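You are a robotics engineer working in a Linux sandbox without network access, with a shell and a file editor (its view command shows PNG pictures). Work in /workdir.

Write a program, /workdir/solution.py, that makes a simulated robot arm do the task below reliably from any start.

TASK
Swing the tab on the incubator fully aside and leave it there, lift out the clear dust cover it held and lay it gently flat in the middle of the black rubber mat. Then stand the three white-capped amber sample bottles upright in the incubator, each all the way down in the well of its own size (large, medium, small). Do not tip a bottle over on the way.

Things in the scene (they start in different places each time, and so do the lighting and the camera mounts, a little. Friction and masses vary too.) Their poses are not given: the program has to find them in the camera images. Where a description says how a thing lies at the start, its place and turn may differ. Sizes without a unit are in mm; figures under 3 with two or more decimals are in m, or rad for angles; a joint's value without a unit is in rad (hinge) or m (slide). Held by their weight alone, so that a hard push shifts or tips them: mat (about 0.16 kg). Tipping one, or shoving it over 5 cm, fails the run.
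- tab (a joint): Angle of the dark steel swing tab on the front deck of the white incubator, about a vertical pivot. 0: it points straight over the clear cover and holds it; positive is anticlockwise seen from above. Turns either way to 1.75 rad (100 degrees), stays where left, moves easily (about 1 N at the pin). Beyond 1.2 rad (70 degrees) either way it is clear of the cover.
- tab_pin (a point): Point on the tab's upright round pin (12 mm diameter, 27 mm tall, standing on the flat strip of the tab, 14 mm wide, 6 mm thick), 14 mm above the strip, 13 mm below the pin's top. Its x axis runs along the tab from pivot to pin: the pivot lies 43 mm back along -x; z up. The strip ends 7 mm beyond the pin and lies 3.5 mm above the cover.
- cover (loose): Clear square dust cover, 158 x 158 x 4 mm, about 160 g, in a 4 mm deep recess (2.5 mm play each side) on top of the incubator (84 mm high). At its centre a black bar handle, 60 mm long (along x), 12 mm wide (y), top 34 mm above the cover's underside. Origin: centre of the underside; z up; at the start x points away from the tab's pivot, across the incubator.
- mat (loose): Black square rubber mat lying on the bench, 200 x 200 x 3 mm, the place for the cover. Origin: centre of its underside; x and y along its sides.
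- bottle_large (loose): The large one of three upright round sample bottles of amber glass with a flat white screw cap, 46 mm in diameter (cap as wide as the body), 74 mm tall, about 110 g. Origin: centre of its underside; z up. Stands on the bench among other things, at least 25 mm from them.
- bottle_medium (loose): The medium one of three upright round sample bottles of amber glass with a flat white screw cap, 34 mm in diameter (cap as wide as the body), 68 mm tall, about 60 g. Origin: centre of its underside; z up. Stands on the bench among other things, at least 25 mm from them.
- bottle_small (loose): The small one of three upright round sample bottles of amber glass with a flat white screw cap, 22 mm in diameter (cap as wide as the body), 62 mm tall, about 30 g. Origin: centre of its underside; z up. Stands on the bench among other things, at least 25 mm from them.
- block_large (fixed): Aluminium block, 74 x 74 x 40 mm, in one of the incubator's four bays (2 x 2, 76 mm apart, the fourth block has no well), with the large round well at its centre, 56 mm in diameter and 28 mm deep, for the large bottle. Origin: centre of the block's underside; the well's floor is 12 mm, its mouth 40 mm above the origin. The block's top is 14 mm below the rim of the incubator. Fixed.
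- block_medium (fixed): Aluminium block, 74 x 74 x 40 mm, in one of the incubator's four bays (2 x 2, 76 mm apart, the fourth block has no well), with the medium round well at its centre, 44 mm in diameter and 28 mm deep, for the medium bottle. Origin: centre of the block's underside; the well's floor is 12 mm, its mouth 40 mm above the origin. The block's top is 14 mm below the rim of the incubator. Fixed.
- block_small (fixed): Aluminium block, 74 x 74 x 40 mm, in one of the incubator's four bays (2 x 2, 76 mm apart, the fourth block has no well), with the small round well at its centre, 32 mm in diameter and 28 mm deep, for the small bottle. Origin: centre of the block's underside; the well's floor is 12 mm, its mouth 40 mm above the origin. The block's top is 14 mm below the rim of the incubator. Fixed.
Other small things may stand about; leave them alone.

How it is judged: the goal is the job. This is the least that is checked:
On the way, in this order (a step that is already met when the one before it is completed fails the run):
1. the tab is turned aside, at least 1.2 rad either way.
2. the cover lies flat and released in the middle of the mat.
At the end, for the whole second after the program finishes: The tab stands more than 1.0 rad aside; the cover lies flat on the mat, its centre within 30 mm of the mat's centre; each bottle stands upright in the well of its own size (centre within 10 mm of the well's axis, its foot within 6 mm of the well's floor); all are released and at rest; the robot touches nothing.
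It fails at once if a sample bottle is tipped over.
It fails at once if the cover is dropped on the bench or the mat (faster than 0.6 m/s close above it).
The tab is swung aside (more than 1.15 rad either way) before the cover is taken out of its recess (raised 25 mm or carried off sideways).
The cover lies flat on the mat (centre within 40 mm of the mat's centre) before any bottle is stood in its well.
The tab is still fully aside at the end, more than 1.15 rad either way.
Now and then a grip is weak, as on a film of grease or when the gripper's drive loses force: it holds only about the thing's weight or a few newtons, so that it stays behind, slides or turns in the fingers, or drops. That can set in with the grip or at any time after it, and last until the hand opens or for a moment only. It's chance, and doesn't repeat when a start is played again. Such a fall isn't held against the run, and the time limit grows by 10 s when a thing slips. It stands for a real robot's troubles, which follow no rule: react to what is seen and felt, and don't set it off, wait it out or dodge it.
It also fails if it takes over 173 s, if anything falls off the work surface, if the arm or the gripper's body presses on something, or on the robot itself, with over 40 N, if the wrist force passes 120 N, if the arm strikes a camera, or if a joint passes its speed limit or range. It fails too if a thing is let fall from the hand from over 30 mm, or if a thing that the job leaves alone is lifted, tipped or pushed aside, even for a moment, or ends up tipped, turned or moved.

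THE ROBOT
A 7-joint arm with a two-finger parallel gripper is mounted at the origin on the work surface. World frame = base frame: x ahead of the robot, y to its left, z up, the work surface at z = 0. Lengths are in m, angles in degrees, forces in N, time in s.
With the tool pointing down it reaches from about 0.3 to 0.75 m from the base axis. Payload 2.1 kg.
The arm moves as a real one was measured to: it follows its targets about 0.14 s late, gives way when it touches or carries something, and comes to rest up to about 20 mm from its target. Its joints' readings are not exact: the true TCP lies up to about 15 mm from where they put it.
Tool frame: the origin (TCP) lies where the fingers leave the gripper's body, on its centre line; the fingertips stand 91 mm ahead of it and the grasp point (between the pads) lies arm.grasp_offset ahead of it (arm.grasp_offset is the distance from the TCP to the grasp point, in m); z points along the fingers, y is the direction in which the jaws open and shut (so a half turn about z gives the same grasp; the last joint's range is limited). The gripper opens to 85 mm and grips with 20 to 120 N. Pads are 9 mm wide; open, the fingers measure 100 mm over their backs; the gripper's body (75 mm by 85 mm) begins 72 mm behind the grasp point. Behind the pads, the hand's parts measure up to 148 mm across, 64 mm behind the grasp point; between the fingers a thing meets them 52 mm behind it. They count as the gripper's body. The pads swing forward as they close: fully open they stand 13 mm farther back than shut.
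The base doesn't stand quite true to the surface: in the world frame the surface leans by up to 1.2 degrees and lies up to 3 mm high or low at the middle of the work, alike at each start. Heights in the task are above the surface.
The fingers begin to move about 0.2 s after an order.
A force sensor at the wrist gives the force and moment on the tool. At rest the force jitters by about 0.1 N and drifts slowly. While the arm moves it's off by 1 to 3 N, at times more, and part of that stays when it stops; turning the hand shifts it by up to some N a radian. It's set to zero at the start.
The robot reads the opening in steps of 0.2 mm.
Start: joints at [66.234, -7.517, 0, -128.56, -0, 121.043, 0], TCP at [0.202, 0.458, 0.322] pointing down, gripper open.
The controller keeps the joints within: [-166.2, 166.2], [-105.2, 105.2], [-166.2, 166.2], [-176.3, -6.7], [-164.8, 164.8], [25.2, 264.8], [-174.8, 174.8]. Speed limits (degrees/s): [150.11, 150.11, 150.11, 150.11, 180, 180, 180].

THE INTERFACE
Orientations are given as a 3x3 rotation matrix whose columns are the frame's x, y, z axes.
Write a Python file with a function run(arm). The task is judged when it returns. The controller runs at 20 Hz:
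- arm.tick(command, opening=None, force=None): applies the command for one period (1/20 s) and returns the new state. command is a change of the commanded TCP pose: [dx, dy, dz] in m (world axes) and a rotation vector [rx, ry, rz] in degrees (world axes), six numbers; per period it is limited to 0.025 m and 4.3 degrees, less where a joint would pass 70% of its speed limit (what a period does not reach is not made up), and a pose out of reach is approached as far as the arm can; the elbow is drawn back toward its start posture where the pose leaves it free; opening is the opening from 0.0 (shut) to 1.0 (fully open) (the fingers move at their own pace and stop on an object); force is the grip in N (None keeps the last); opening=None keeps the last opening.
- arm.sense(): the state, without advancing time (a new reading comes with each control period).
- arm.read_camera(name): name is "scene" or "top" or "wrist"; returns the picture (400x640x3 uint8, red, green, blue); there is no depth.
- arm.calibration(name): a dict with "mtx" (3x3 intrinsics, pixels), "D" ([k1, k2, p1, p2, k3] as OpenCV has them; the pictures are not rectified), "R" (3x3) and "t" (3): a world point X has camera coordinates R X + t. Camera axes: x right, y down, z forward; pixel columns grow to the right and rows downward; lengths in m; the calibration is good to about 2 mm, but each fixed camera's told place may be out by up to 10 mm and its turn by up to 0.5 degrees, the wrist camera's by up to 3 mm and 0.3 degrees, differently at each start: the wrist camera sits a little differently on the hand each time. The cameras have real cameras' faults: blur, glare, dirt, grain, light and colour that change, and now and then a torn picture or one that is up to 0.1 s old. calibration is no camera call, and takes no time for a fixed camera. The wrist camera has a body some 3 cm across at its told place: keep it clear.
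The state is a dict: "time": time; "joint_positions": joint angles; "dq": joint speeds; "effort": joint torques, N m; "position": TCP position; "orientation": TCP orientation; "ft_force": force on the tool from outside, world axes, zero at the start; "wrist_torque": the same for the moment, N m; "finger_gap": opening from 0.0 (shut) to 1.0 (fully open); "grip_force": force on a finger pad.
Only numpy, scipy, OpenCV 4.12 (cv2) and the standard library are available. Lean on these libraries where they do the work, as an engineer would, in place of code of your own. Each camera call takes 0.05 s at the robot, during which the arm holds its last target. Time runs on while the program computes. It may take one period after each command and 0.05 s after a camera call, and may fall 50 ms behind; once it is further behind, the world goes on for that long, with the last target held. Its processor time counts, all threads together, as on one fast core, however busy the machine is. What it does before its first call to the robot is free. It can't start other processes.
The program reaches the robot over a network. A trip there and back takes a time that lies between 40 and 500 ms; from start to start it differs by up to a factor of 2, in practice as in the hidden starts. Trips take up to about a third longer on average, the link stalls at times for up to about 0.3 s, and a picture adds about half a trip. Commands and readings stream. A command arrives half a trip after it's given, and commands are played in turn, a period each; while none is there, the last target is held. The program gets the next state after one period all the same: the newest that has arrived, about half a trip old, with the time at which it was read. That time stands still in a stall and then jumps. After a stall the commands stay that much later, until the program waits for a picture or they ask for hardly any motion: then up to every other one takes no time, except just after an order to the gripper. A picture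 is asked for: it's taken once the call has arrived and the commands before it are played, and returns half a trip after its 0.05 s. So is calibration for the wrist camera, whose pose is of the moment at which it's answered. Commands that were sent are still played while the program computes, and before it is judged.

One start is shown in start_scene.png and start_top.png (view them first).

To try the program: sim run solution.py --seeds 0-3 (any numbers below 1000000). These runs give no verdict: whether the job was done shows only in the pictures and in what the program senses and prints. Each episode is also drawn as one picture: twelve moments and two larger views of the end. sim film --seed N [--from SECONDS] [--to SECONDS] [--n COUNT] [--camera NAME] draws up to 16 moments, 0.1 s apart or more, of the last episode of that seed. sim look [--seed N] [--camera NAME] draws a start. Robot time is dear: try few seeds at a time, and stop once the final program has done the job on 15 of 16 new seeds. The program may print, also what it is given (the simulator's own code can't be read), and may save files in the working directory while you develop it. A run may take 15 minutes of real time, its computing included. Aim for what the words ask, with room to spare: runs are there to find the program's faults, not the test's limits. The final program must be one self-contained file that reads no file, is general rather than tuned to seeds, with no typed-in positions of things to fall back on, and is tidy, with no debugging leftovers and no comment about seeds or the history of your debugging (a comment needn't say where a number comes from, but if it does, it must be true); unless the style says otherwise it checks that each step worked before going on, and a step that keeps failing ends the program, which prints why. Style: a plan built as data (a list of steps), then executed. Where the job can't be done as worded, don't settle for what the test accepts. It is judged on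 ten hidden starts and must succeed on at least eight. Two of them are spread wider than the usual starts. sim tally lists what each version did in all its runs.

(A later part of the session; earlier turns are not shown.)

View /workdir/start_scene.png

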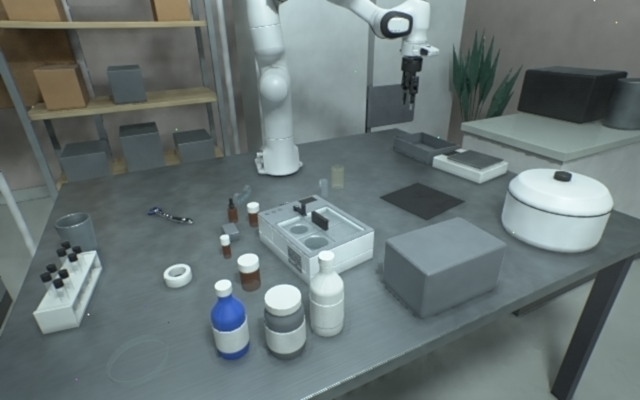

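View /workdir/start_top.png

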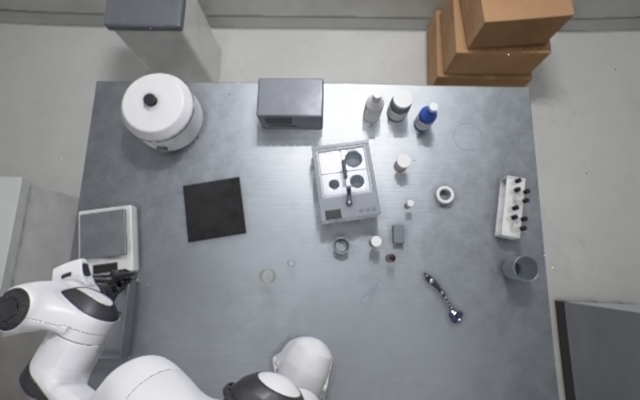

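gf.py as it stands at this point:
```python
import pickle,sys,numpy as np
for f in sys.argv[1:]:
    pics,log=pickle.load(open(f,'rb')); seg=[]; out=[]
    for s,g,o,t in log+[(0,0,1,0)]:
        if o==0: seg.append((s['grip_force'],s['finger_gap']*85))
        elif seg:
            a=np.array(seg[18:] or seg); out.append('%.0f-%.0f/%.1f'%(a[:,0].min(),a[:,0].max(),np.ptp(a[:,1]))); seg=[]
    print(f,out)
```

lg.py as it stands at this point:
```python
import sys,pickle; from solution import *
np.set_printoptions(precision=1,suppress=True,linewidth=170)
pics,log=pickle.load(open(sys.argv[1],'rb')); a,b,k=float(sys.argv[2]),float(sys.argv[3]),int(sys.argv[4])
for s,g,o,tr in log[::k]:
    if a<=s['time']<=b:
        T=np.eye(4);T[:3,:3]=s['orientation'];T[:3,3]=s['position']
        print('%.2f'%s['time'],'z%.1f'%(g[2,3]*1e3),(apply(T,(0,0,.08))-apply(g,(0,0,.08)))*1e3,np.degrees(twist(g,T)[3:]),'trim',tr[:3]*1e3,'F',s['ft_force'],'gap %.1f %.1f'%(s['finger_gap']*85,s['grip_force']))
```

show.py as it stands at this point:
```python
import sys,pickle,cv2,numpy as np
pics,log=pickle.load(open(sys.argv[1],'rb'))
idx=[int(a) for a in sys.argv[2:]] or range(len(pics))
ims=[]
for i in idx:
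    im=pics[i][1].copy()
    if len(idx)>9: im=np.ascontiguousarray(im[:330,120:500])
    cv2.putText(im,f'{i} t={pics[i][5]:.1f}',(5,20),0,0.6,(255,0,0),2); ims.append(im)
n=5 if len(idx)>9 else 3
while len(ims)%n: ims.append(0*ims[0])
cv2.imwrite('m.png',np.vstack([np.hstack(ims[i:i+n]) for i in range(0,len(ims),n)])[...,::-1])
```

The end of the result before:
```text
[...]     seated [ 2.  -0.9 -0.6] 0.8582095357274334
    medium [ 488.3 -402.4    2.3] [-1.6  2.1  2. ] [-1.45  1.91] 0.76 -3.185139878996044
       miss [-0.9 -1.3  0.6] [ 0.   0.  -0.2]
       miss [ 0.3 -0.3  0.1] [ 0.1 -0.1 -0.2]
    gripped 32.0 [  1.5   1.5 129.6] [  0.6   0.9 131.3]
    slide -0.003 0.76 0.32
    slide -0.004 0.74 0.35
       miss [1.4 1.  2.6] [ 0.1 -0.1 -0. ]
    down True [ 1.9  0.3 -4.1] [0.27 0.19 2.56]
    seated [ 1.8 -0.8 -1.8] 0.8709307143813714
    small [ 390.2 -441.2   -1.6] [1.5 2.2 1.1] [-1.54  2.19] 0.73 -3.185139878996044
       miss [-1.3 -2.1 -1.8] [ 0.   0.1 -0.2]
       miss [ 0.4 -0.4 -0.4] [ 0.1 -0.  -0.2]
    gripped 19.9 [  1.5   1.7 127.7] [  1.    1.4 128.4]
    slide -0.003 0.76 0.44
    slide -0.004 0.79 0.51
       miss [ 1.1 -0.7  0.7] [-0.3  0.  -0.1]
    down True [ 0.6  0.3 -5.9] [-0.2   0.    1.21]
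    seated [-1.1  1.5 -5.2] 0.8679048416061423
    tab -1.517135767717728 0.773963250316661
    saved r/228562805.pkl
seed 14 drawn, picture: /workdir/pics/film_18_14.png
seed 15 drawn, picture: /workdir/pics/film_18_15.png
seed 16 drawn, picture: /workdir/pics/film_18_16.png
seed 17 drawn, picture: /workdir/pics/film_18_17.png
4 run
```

```bash
cd /workdir; python gf.py r/2285*.pkl r/2286*.pkl; python lg.py r/228562805.pkl 22 34 3 | cut -c1-130; python lg.py r/228581029.pkl 21 24 2 | cut -c1-130; python lg.py r/228148985.pkl 48 56 2 | awk '{print $1,$2,$(NF-1),$NF}' | tr '\n' ';'; python show.py r/228562805.pkl 6 7 8; cp m.png m2.png; python show.py r/228610343.pkl 10 11 12 13 14 15; python -c "
import cv2,numpy as np; cv2.imwrite('m.png',np.vstack([cv2.imread('m.png'),cv2.imread('m2.png')]))"
```

View /workdir/m.png

```text
r/228550449.pkl ['24-25/0.0', '55-70/0.6', '24-51/0.8', '51-52/0.0', '50-59/0.0']
r/228562805.pkl ['24-24/0.0', '69-72/0.0', '52-53/0.0', '52-52/0.0', '50-56/0.0']
r/228581029.pkl ['24-24/0.0', '0-20/11.2', '69-70/0.0', '52-54/0.0', '51-52/0.0', '49-54/0.0']
r/228610343.pkl ['24-25/0.0', '70-71/0.0', '54-54/0.0', '51-52/0.0', '50-55/0.0']
22.16 z182.7 [ 0.3  0.8 -0.5] [-0.1  0.   0. ] trim [ 0.3 -1.1  0. ] F [ 1.3 -0.4  0.3] gap 12.9 0.2
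22.30 z182.7 [0.8 0.7 0.2] [-0.2 -0.1  0. ] trim [ 0.3 -1.1  0. ] F [0.2 0.8 2.9] gap 9.1 69.9
22.45 z185.4 [ 0.8  0.6 -2.6] [-0.2 -0.1  0. ] trim [ 0.3 -1.1  0. ] F [0.2 0.4 2.5] gap 9.1 69.9
22.61 z191.2 [ 0.8  0.6 -8.3] [-0.2 -0.1  0. ] trim [ 0.3 -1.1  0. ] F [0.4 0.7 2.7] gap 9.1 69.9
22.75 z196.4 [  0.7   0.6 -13. ] [-0.2 -0.1  0. ] trim [ 0.3 -1.1  0. ] F [ 0.5  0.1 -0.5] gap 9.1 69.4
22.89 z197.7 [ -0.    0.6 -13.6] [-0.1  0.1  0. ] trim [ 0.3 -1.1  0. ] F [-0.  -0.3 -1.5] gap 9.1 69.3
23.04 z197.7 [  0.1   0.6 -10.1] [-0.1  0.3  0. ] trim [ 0.3 -1.1  0. ] F [ 0.4  0.2 -1.5] gap 9.1 69.3
23.20 z197.7 [ 0.6  0.6 -4.8] [-0.1  0.2  0. ] trim [ 0.3 -1.1  0. ] F [ 0.8 -0.3 -0.3] gap 9.1 69.3
23.36 z197.7 [ 0.6  0.6 -2.4] [-0.1  0.1  0. ] trim [ 0.3 -1.1  0. ] F [ 0.4 -0.1 -1. ] gap 9.1 69.3
23.86 z199.1 [ 0.5  0.6 -3.8] [-0.1  0.1  0. ] trim [ 0.3 -1.1  0. ] F [ 0.4 -0.3 -1.2] gap 9.1 69.3
24.02 z215.8 [  0.5   0.6 -20.5] [-0.1  0.1  0. ] trim [ 0.3 -1.1  0. ] F [ 0.7 -0.  -1.3] gap 9.1 69.3
24.16 z239.6 [  0.4   0.6 -44.2] [-0.1  0.2  0. ] trim [ 0.3 -1.1  0. ] F [ 0.7 -0.  -2.2] gap 9.1 69.3
24.31 z255.7 [  0.4  -1.5 -54.4] [-0.1  0.4  0. ] trim [ 0.3 -1.   0. ] F [ 0.6 -1.1 -3.9] gap 9.1 69.3
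24.44 z256.7 [  3.8 -13.2 -38.6] [-0.1  0.6  0.1] trim [ 0.3 -0.8  0. ] F [ 0.6 -0.8 -2.2] gap 9.1 69.3
24.62 z256.6 [  9.6 -33.7 -10.2] [-0.1  0.2  0.1] trim [ 0.2 -0.5  0. ] F [ 1.  -0.7  1. ] gap 9.1 69.3
24.77 z256.5 [ 16.8 -57.6   2.2] [-0.1 -0.6  0.2] trim [ 0.1 -0.3  0. ] F [ 1.4 -1.6  0.6] gap 9.1 69.3
24.89 z256.4 [ 23.9 -77.1   2.1] [-0.  -0.4  0.2] trim [ 0.1 -0.2  0. ] F [ 0.2 -0.1  0.2] gap 9.1 69.3
25.03 z256.3 [ 32.1 -87.   -1.6] [0.1 0.2 0.3] trim [ 0.  -0.1  0. ] F [ 1.5 -0.8 -2.6] gap 9.1 69.3
25.19 z256.2 [ 41.4 -87.5  -3.9] [0.2 0.4 0.3] trim [ 0. -0.  0.] F [ 1.1 -1.1 -0.7] gap 9.1 69.3
25.34 z256.0 [ 50.5 -86.3  -3.8] [0.1 0.6 0.4] trim [ 0. -0.  0.] F [ 0.  -1.3 -1. ] gap 9.1 69.3
25.52 z255.9 [ 54.7 -76.3  -2.8] [-0.   0.5  0.5] trim [ 0. -0.  0.] F [ 2.6  0.1 -0.8] gap 9.1 69.3
25.67 z255.8 [ 59.5 -69.5  -2.3] [-0.2  0.3  0.5] trim [ 0. -0.  0.] F [1.4 1.  0.8] gap 9.1 69.3
25.81 z255.6 [ 61.6 -61.9  -2.2] [-0.2  0.3  0.6] trim [ 0. -0.  0.] F [-1.   1.5 -2. ] gap 9.1 69.3
25.96 z255.5 [ 58.8 -51.2  -2. ] [-0.2  0.3  0.6] trim [ 0. -0.  0.] F [ 0.4 -1.5 -1.8] gap 9.1 69.3
26.10 z255.5 [ 53.8 -41.6  -1.8] [-0.3  0.3  0.5] trim [ 0. -0.  0.] F [ 1.8 -1.4 -2.7] gap 9.1 69.3
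26.27 z255.0 [ 41.4 -28.8  -1.1] [-0.3  0.3  0.5] trim [ 0. -0.  0.] F [ 0.9  1.1 -0.8] gap 9.1 69.3
26.38 z240.5 [ 33.  -22.1  13.6] [-0.4  0.2  0.4] trim [ 0. -0.  0.] F [ 0.1 -0.2 -1.2] gap 9.1 69.3
26.55 z211.7 [ 16.  -11.4  42.6] [-0.4  0.1  0.3] trim [ 0. -0.  0.] F [0.4 1.2 0.3] gap 9.1 69.3
26.72 z177.7 [ 5.2 -4.7 71.2] [-0.4 -0.2  0.3] trim [ 0. -0.  0.] F [0.2 1.7 1.1] gap 9.1 69.3
26.86 z147.8 [ 1.4 -3.5 84.5] [-0.1 -0.6  0.1] trim [ 0. -0.  0.] F [-1.1  1.4  0.8] gap 9.1 69.3
27.00 z131.3 [ 0.6 -5.3 73. ] [-0.1 -0.9  0. ] trim [ 0. -0.  0.] F [ 1.4 -0.2  1.1] gap 9.1 69.3
27.17 z130.4 [-0.4 -6.3 35.5] [-0.3 -0.7 -0. ] trim [ 0. -0.  0.] F [ 1.4 -1.3 -3. ] gap 9.1 69.3
27.32 z130.4 [-1.6 -6.2  7.2] [-0.3 -0.1 -0.1] trim [ 0. -0.  0.] F [-0.6 -0.3 -3.9] gap 9.1 69.3
27.46 z130.4 [-3.7 -6.8 -6.3] [-0.2  0.4 -0.1] trim [ 0. -0.  0.] F [ 0.9 -0.7 -2.6] gap 9.1 69.3
27.61 z130.4 [-3.6 -6.2 -7.3] [-0.2  0.4 -0.1] trim [ 0. -0.  0.] F [ 0.5 -0.2 -1.6] gap 9.1 69.3
27.74 z130.4 [-2.8 -4.6 -6.4] [-0.2  0.3  0.1] trim [ 0. -0.  0.] F [ 0.5  0.1 -0.8] gap 9.1 69.3
27.91 z130.4 [-2.4 -4.1 -6.1] [-0.2  0.2  0.1] trim [ 0. -0.  0.] F [ 0.7 -0.2 -1.2] gap 9.1 69.3
28.07 z130.4 [-1.5 -4.1 -5. ] [-0.1  0.   0.1] trim [1.2 4.4 3.2] F [ 0.5 -0.4 -1.8] gap 9.1 69.3
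28.22 z130.4 [-0.1 -3.5 -2.8] [-0.  -0.2  0.1] trim [1.2 4.4 3.2] F [ 0.6  0.1 -2.4] gap 9.1 69.3
28.33 z130.4 [ 0.7 -2.1 -0.3] [ 0.1 -0.5  0.1] trim [1.2 4.4 3.2] F [-0.3  0.  -1.4] gap 9.1 69.3
28.48 z130.4 [ 1.2 -0.7  1.8] [ 0.3 -0.7  0.1] trim [1.2 4.4 3.2] F [ 0.7  0.3 -1. ] gap 9.1 69.3
28.67 z130.4 [ 1.3 -0.5  2.1] [ 0.3 -0.8  0.1] trim [1.2 4.4 3.2] F [ 0.6  0.2 -1.5] gap 9.1 69.3
29.21 z126.5 [ 1.2 -0.5  5.9] [ 0.3 -0.8 -0. ] trim [1.2 4.4 3.2] F [ 0.8  0.2 -1.3] gap 9.1 69.3
29.29 z122.6 [ 1.2 -0.5  9.7] [ 0.3 -0.8 -0. ] trim [1.2 4.4 3.2] F [ 0.8  0.4 -1.4] gap 9.1 69.3
29.49 z118.8 [ 1.3 -0.8 13.3] [ 0.2 -0.7 -0. ] trim [1.2 4.4 3.2] F [ 0.7  0.3 -0.8] gap 9.1 69.3
29.65 z114.9 [ 0.5 -1.4 15.7] [ 0.1 -0.6 -0. ] trim [1.2 4.4 3.2] F [ 0.9 -0.2 -1.3] gap 9.1 69.3
29.80 z111.1 [-0.2 -1.8 17.9] [ 0.  -0.5 -0. ] trim [1.2 4.4 3.2] F [ 0.7 -0.3 -0.9] gap 9.1 69.3
29.93 z107.2 [-0.3 -1.7 19.5] [ 0.  -0.4 -0. ] trim [1.2 4.4 3.2] F [ 0.2  0.1 -1. ] gap 9.1 69.3
30.06 z103.4 [-0.5 -1.5 20. ] [ 0.1 -0.4 -0. ] trim [1.2 4.4 3.2] F [ 0.2  0.5 -0.7] gap 9.1 69.3
30.26 z99.5 [-1.  -1.3 18.1] [ 0.1 -0.3 -0. ] trim [1.2 4.4 3.2] F [ 0.4 -0.2 -0.5] gap 9.1 69.3
30.41 z95.6 [-1.3 -1.2 17.9] [ 0.1 -0.3 -0. ] trim [1.2 4.4 3.2] F [ 0.8 -0.  -0.9] gap 9.1 69.3
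30.56 z91.8 [-1.6 -1.1 18. ] [ 0.2 -0.3 -0. ] trim [1.2 4.4 3.2] F [ 1.2 -0.1 -0.8] gap 9.1 69.3
30.71 z87.9 [-2.  -1.1 18. ] [ 0.2 -0.2  0. ] trim [1.2 4.4 3.2] F [ 0.3  0.7 -1.2] gap 9.1 69.3
30.84 z85.4 [-2.4 -1.3 17.2] [ 0.2 -0.2  0. ] trim [1.2 4.4 3.2] F [ 0.9 -0.2 -1.8] gap 9.1 69.3
30.98 z85.4 [-2.2 -0.9 13.8] [ 0.1 -0.1  0. ] trim [1.2 4.4 3.2] F [ 0.6  0.3 -1.7] gap 9.1 69.3
31.15 z85.4 [-1.   0.2 11.2] [0. 0. 0.] trim [1.2 4.4 3.2] F [-1.3 -1.2  5.2] gap 9.1 69.9
31.29 z95.5 [-0.9  0.3  1. ] [0. 0. 0.] trim [1.2 4.4 3.2] F [-2.7 -2.7  7. ] gap 9.1 70.3
31.44 z95.5 [-0.9  0.3  1. ] [0. 0. 0.] trim [1.2 4.4 3.2] F [-2.7 -2.8  7. ] gap 9.1 70.3
31.57 z95.5 [-0.9  0.3  1. ] [0. 0. 0.] trim [1.2 4.4 3.2] F [-2.6 -2.9  7. ] gap 9.1 70.3
31.76 z95.5 [-0.8  0.3  1.1] [0. 0. 0.] trim [1.2 4.4 3.2] F [-0.4 -0.5 -0.3] gap 9.1 69.4
31.90 z95.5 [-0.8  0.3  1.1] [0. 0. 0.] trim [1.2 4.4 3.2] F [ 0.  -0.5 -0.2] gap 9.1 69.4
32.04 z95.5 [-0.9  0.3  1.1] [0. 0. 0.] trim [1.2 4.4 3.2] F [-0.  -0.6 -0.3] gap 9.1 69.4
32.18 z95.5 [-0.8  0.3  1.1] [ 0. -0.  0.] trim [1.2 4.4 3.2] F [-0.5 -0.6 -0.2] gap 9.1 69.4
32.37 z95.5 [-0.7  0.5  1.3] [ 0.  -0.   0.1] trim [1.2 4.4 3.2] F [-0.  -0.2 -0.3] gap 17.4 0.0
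32.49 z95.5 [0.2 0.9 2.4] [ 0.1 -0.2  0.1] trim [1.2 4.4 3.2] F [0.2 0.  0.9] gap 36.0 0.0
32.62 z95.5 [0.9 1.2 3.7] [ 0.2 -0.3  0.1] trim [1.2 4.4 3.2] F [ 0.5 -0.2  0.5] gap 40.1 0.0
32.79 z100.7 [ 1.4  1.5 -0.7] [ 0.2 -0.4  0.1] trim [1.2 4.4 3.2] F [ 0.9 -0.2  0.4] gap 40.1 0.0
32.92 z119.1 [  1.5   1.6 -18.9] [ 0.2 -0.4  0. ] trim [1.2 4.4 3.2] F [ 0.6 -0.1  0. ] gap 40.1 0.0
33.07 z134.3 [  1.4   1.7 -34.1] [ 0.2 -0.4  0. ] trim [1.2 4.4 3.2] F [ 0.7 -0.3  0.1] gap 40.1 0.0
33.26 z140.9 [  1.5   1.7 -40. ] [ 0.2 -0.5 -0. ] trim [1.2 4.4 3.2] F [ 1.2  0.2 -0.2] gap 40.1 0.0
33.37 z163.2 [  1.2   1.1 -57.8] [ 0.1 -0.3 -0.1] trim [1.2 4.4 3.2] F [ 0.  -0.4 -0.6] gap 40.1 0.0
33.55 z191.1 [  1.7   0.7 -66. ] [-0.1 -0.4 -0.2] trim [1.2 4.4 3.2] F [-0.4  0.6  0.3] gap 40.1 0.0
33.69 z211.8 [  2.9   1.4 -70.9] [ 0.  -0.7 -0.2] trim [1.2 4.4 3.2] F [1.  0.5 0.3] gap 40.1 0.0
33.85 z215.5 [  1.9   0.5 -61.2] [-0.1 -0.6 -0.2] trim [1.2 4.4 3.2] F [ 1.7  0.8 -1.3] gap 53.4 0.0
21.01 z190.0 [ 0.8 -0.9 -5.8] [ 0.2 -0.2 -0. ] trim [ 0.2 -1.2  0. ] F [-0.3  0.6  0.5] gap 11.2 20.4
21.09 z194.0 [ 0.8 -0.9 -9.8] [ 0.2 -0.2 -0. ] trim [ 0.2 -1.2  0. ] F [0.  0.8 0.1] gap 11.2 17.1
21.18 z197.2 [  0.8  -1.  -12.7] [ 0.1 -0.1 -0. ] trim [ 0.2 -1.2  0. ] F [-0.1  0.4 -1. ] gap 11.2 16.8
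21.31 z198.5 [  0.4  -1.3 -12.7] [ 0.1  0.  -0. ] trim [ 0.2 -1.2  0. ] F [ 0.1  0.7 -1.4] gap 11.2 16.2
21.39 z198.5 [  0.3  -1.4 -10.8] [ 0.1  0.1 -0. ] trim [ 0.2 -1.2  0. ] F [-0.2  0.4 -1.7] gap 11.2 15.4
21.49 z198.5 [ 0.4 -1.3 -7.5] [ 0.1  0.1 -0. ] trim [ 0.2 -1.2  0. ] F [ 0.1  0.4 -1.5] gap 11.2 14.1
21.61 z198.5 [ 0.5 -1.2 -4. ] [ 0.1  0.1 -0. ] trim [ 0.2 -1.2  0. ] F [ 0.4  1.4 -1.3] gap 11.2 12.6
21.69 z198.5 [ 0.6 -1.1 -2.6] [ 0.1  0.1 -0. ] trim [ 0.2 -1.2  0. ] F [-0.1  0.6 -1. ] gap 11.0 16.4
21.81 z198.5 [ 0.6 -1.2 -2.3] [ 0.1  0.  -0. ] trim [ 0.2 -1.2  0. ] F [ 0.6  0.5 -1.2] gap 11.0 16.4
22.15 z203.8 [ 0.6 -1.2 -7.5] [0. 0. 0.] trim [ 0.2 -1.2  0. ] F [ 0.   0.6 -1.3] gap 11.0 16.4
22.25 z216.6 [  0.5  -1.2 -20.4] [0. 0. 0.] trim [ 0.2 -1.2  0. ] F [ 0.   0.4 -1. ] gap 11.0 16.4
22.36 z232.5 [  0.5  -1.2 -35.6] [0.  0.1 0. ] trim [ 0.2 -1.2  0. ] F [ 0.   0.1 -1.5] gap 11.0 16.4
22.44 z247.1 [  0.3  -1.  -46.6] [ 0.   0.2 -0. ] trim [ 0.2 -1.2  0. ] F [-0.7  1.7 -2.6] gap 10.8 16.4
22.52 z255.8 [  1.   -3.4 -47.2] [ 0.1  0.4 -0. ] trim [ 0.2 -1.1  0. ] F [ 1.1  0.7 -2.1] gap 10.0 16.3
22.66 z256.7 [  3.1  -7.8 -26.3] [-0.   0.2 -0.1] trim [ 0.2 -1.   0. ] F [ 1.1  0.4 -0.5] gap 0.0 0.0
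22.76 z256.7 [ 3.5 -8.  -9.1] [-0.1 -0.  -0.2] trim [ 0.2 -1.   0. ] F [ 1.1 -0.4 -0.2] gap 0.0 0.0
22.85 z256.7 [ 2.9 -6.1  1.4] [-0.2 -0.3  0. ] trim [ 0.2 -1.   0. ] F [-0.1 -0.4  0.3] gap 0.0 0.0
22.93 z256.7 [ 2.7 -3.7  5.8] [-0.1 -0.5  0.2] trim [ 0.2 -1.   0. ] F [0.1 0.2 0.5] gap 0.0 0.0
23.06 z256.7 [ 2.2 -1.7  5.7] [-0.1 -0.4  0.3] trim [ 0.2 -1.   0. ] F [-0.2  0.5 -0.4] gap 0.0 0.0
23.15 z256.7 [ 1.  -1.6  4.4] [-0.1 -0.2  0.3] trim [ 0.2 -1.   0. ] F [-0.5  0.6 -0.5] gap 0.0 0.0
23.24 z256.7 [ 0.2 -1.6  3.5] [-0.1 -0.1  0.3] trim [ 0.2 -1.   0. ] F [ 0.1  0.1 -0.8] gap 0.0 0.0
23.36 z256.7 [-0.1 -1.6  3.2] [-0.1 -0.1  0.3] trim [ 0.2 -1.   0. ] F [ 0.2  0.1 -0.1] gap 0.0 0.0
23.46 z256.7 [-0.1 -1.7  3.2] [-0.1 -0.1  0.3] trim [ 0.2 -1.   0. ] F [-0.4  0.3 -0.2] gap 0.0 0.0
23.82 z256.7 [-0.1 -1.8  3.2] [-0.1 -0.1  0.3] trim [ 0.2 -1.   0. ] F [ 0.   0.1 -0.3] gap 0.0 0.0
23.93 z256.7 [-0.1 -1.8  3.2] [-0.1 -0.1  0.3] trim [ 0.2 -1.   0. ] F [ 0.   0.2 -0.2] gap 0.0 0.0
48.00 z140.3 44.5 33.5;48.03 z145.3 44.5 32.5;48.20 z148.5 44.5 32.3;48.27 z148.8 44.5 32.2;48.40 z148.8 44.5 32.2;48.50 z148.8 44.5 32.2;48.59 z148.8 44.5 32.2;48.70 z148.8 44.5 32.2;48.80 z148.8 44.5 32.2;49.23 z150.6 44.5 32.2;49.33 z163.4 44.5 32.2;49.44 z185.1 44.5 32.2;49.54 z211.8 44.5 32.3;49.64 z239.4 44.5 32.3;49.73 z264.0 44.5 32.3;49.83 z281.4 44.5 32.3;49.92 z287.8 44.5 32.3;50.03 z287.8 44.5 32.2;50.14 z287.8 44.5 32.2;50.23 z287.8 44.5 32.2;50.33 z287.8 44.5 32.2;50.44 z287.8 44.5 32.3;50.53 z287.7 44.5 32.2;50.64 z287.7 44.5 32.2;50.74 z287.7 44.5 32.2;50.83 z287.7 44.5 32.2;50.94 z287.7 44.5 32.2;51.02 z287.6 44.5 32.2;51.12 z287.6 44.5 32.2;51.12 z287.6 44.5 32.2;51.12 z287.6 44.5 32.2;51.44 z280.5 44.5 32.2;51.54 z264.5 44.5 32.3;51.63 z247.1 44.5 32.3;51.74 z235.7 44.5 32.2;51.84 z234.6 44.5 32.2;51.92 z234.6 44.5 32.3;52.03 z234.6 44.5 32.3;52.14 z234.6 44.5 32.3;52.23 z234.6 44.5 32.2;52.33 z234.6 44.5 32.2;52.42 z234.6 44.5 32.2;52.54 z234.6 44.5 32.2;52.64 z234.6 44.5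 32.2;52.74 z234.6 44.5 32.2;53.27 z229.3 44.5 32.2;53.37 z218.8 44.5 32.2;53.48 z211.1 44.5 32.2;53.57 z210.6 44.5 32.2;53.67 z210.6 44.5 32.2;53.77 z210.6 44.5 32.2;53.87 z210.6 44.5 32.2;53.97 z210.6 44.5 32.2;54.07 z210.6 44.5 32.2;54.17 z210.6 44.5 32.2;54.27 z210.6 44.5 32.2;54.37 z210.6 44.5 32.2;54.48 z210.6 44.5 32.2;54.57 z210.6 44.5 32.2;54.66 z210.6 44.5 32.2;54.76 z210.6 44.5 32.2;54.88 z210.6 44.5 32.2;54.98 z210.6 44.5 32.2;55.07 z210.6 44.5 32.2;55.17 z209.1 44.5 32.2;55.26 z206.1 44.5 32.2;55.38 z203.1 44.5 32.2;55.48 z200.1 44.5 32.2;55.57 z197.1 44.5 32.2;55.67 z194.1 44.5 32.2;55.77 z191.1 44.5 32.2;55.87 z188.1 44.5 32.2;55.98 z185.1 44.5 32.2;
```

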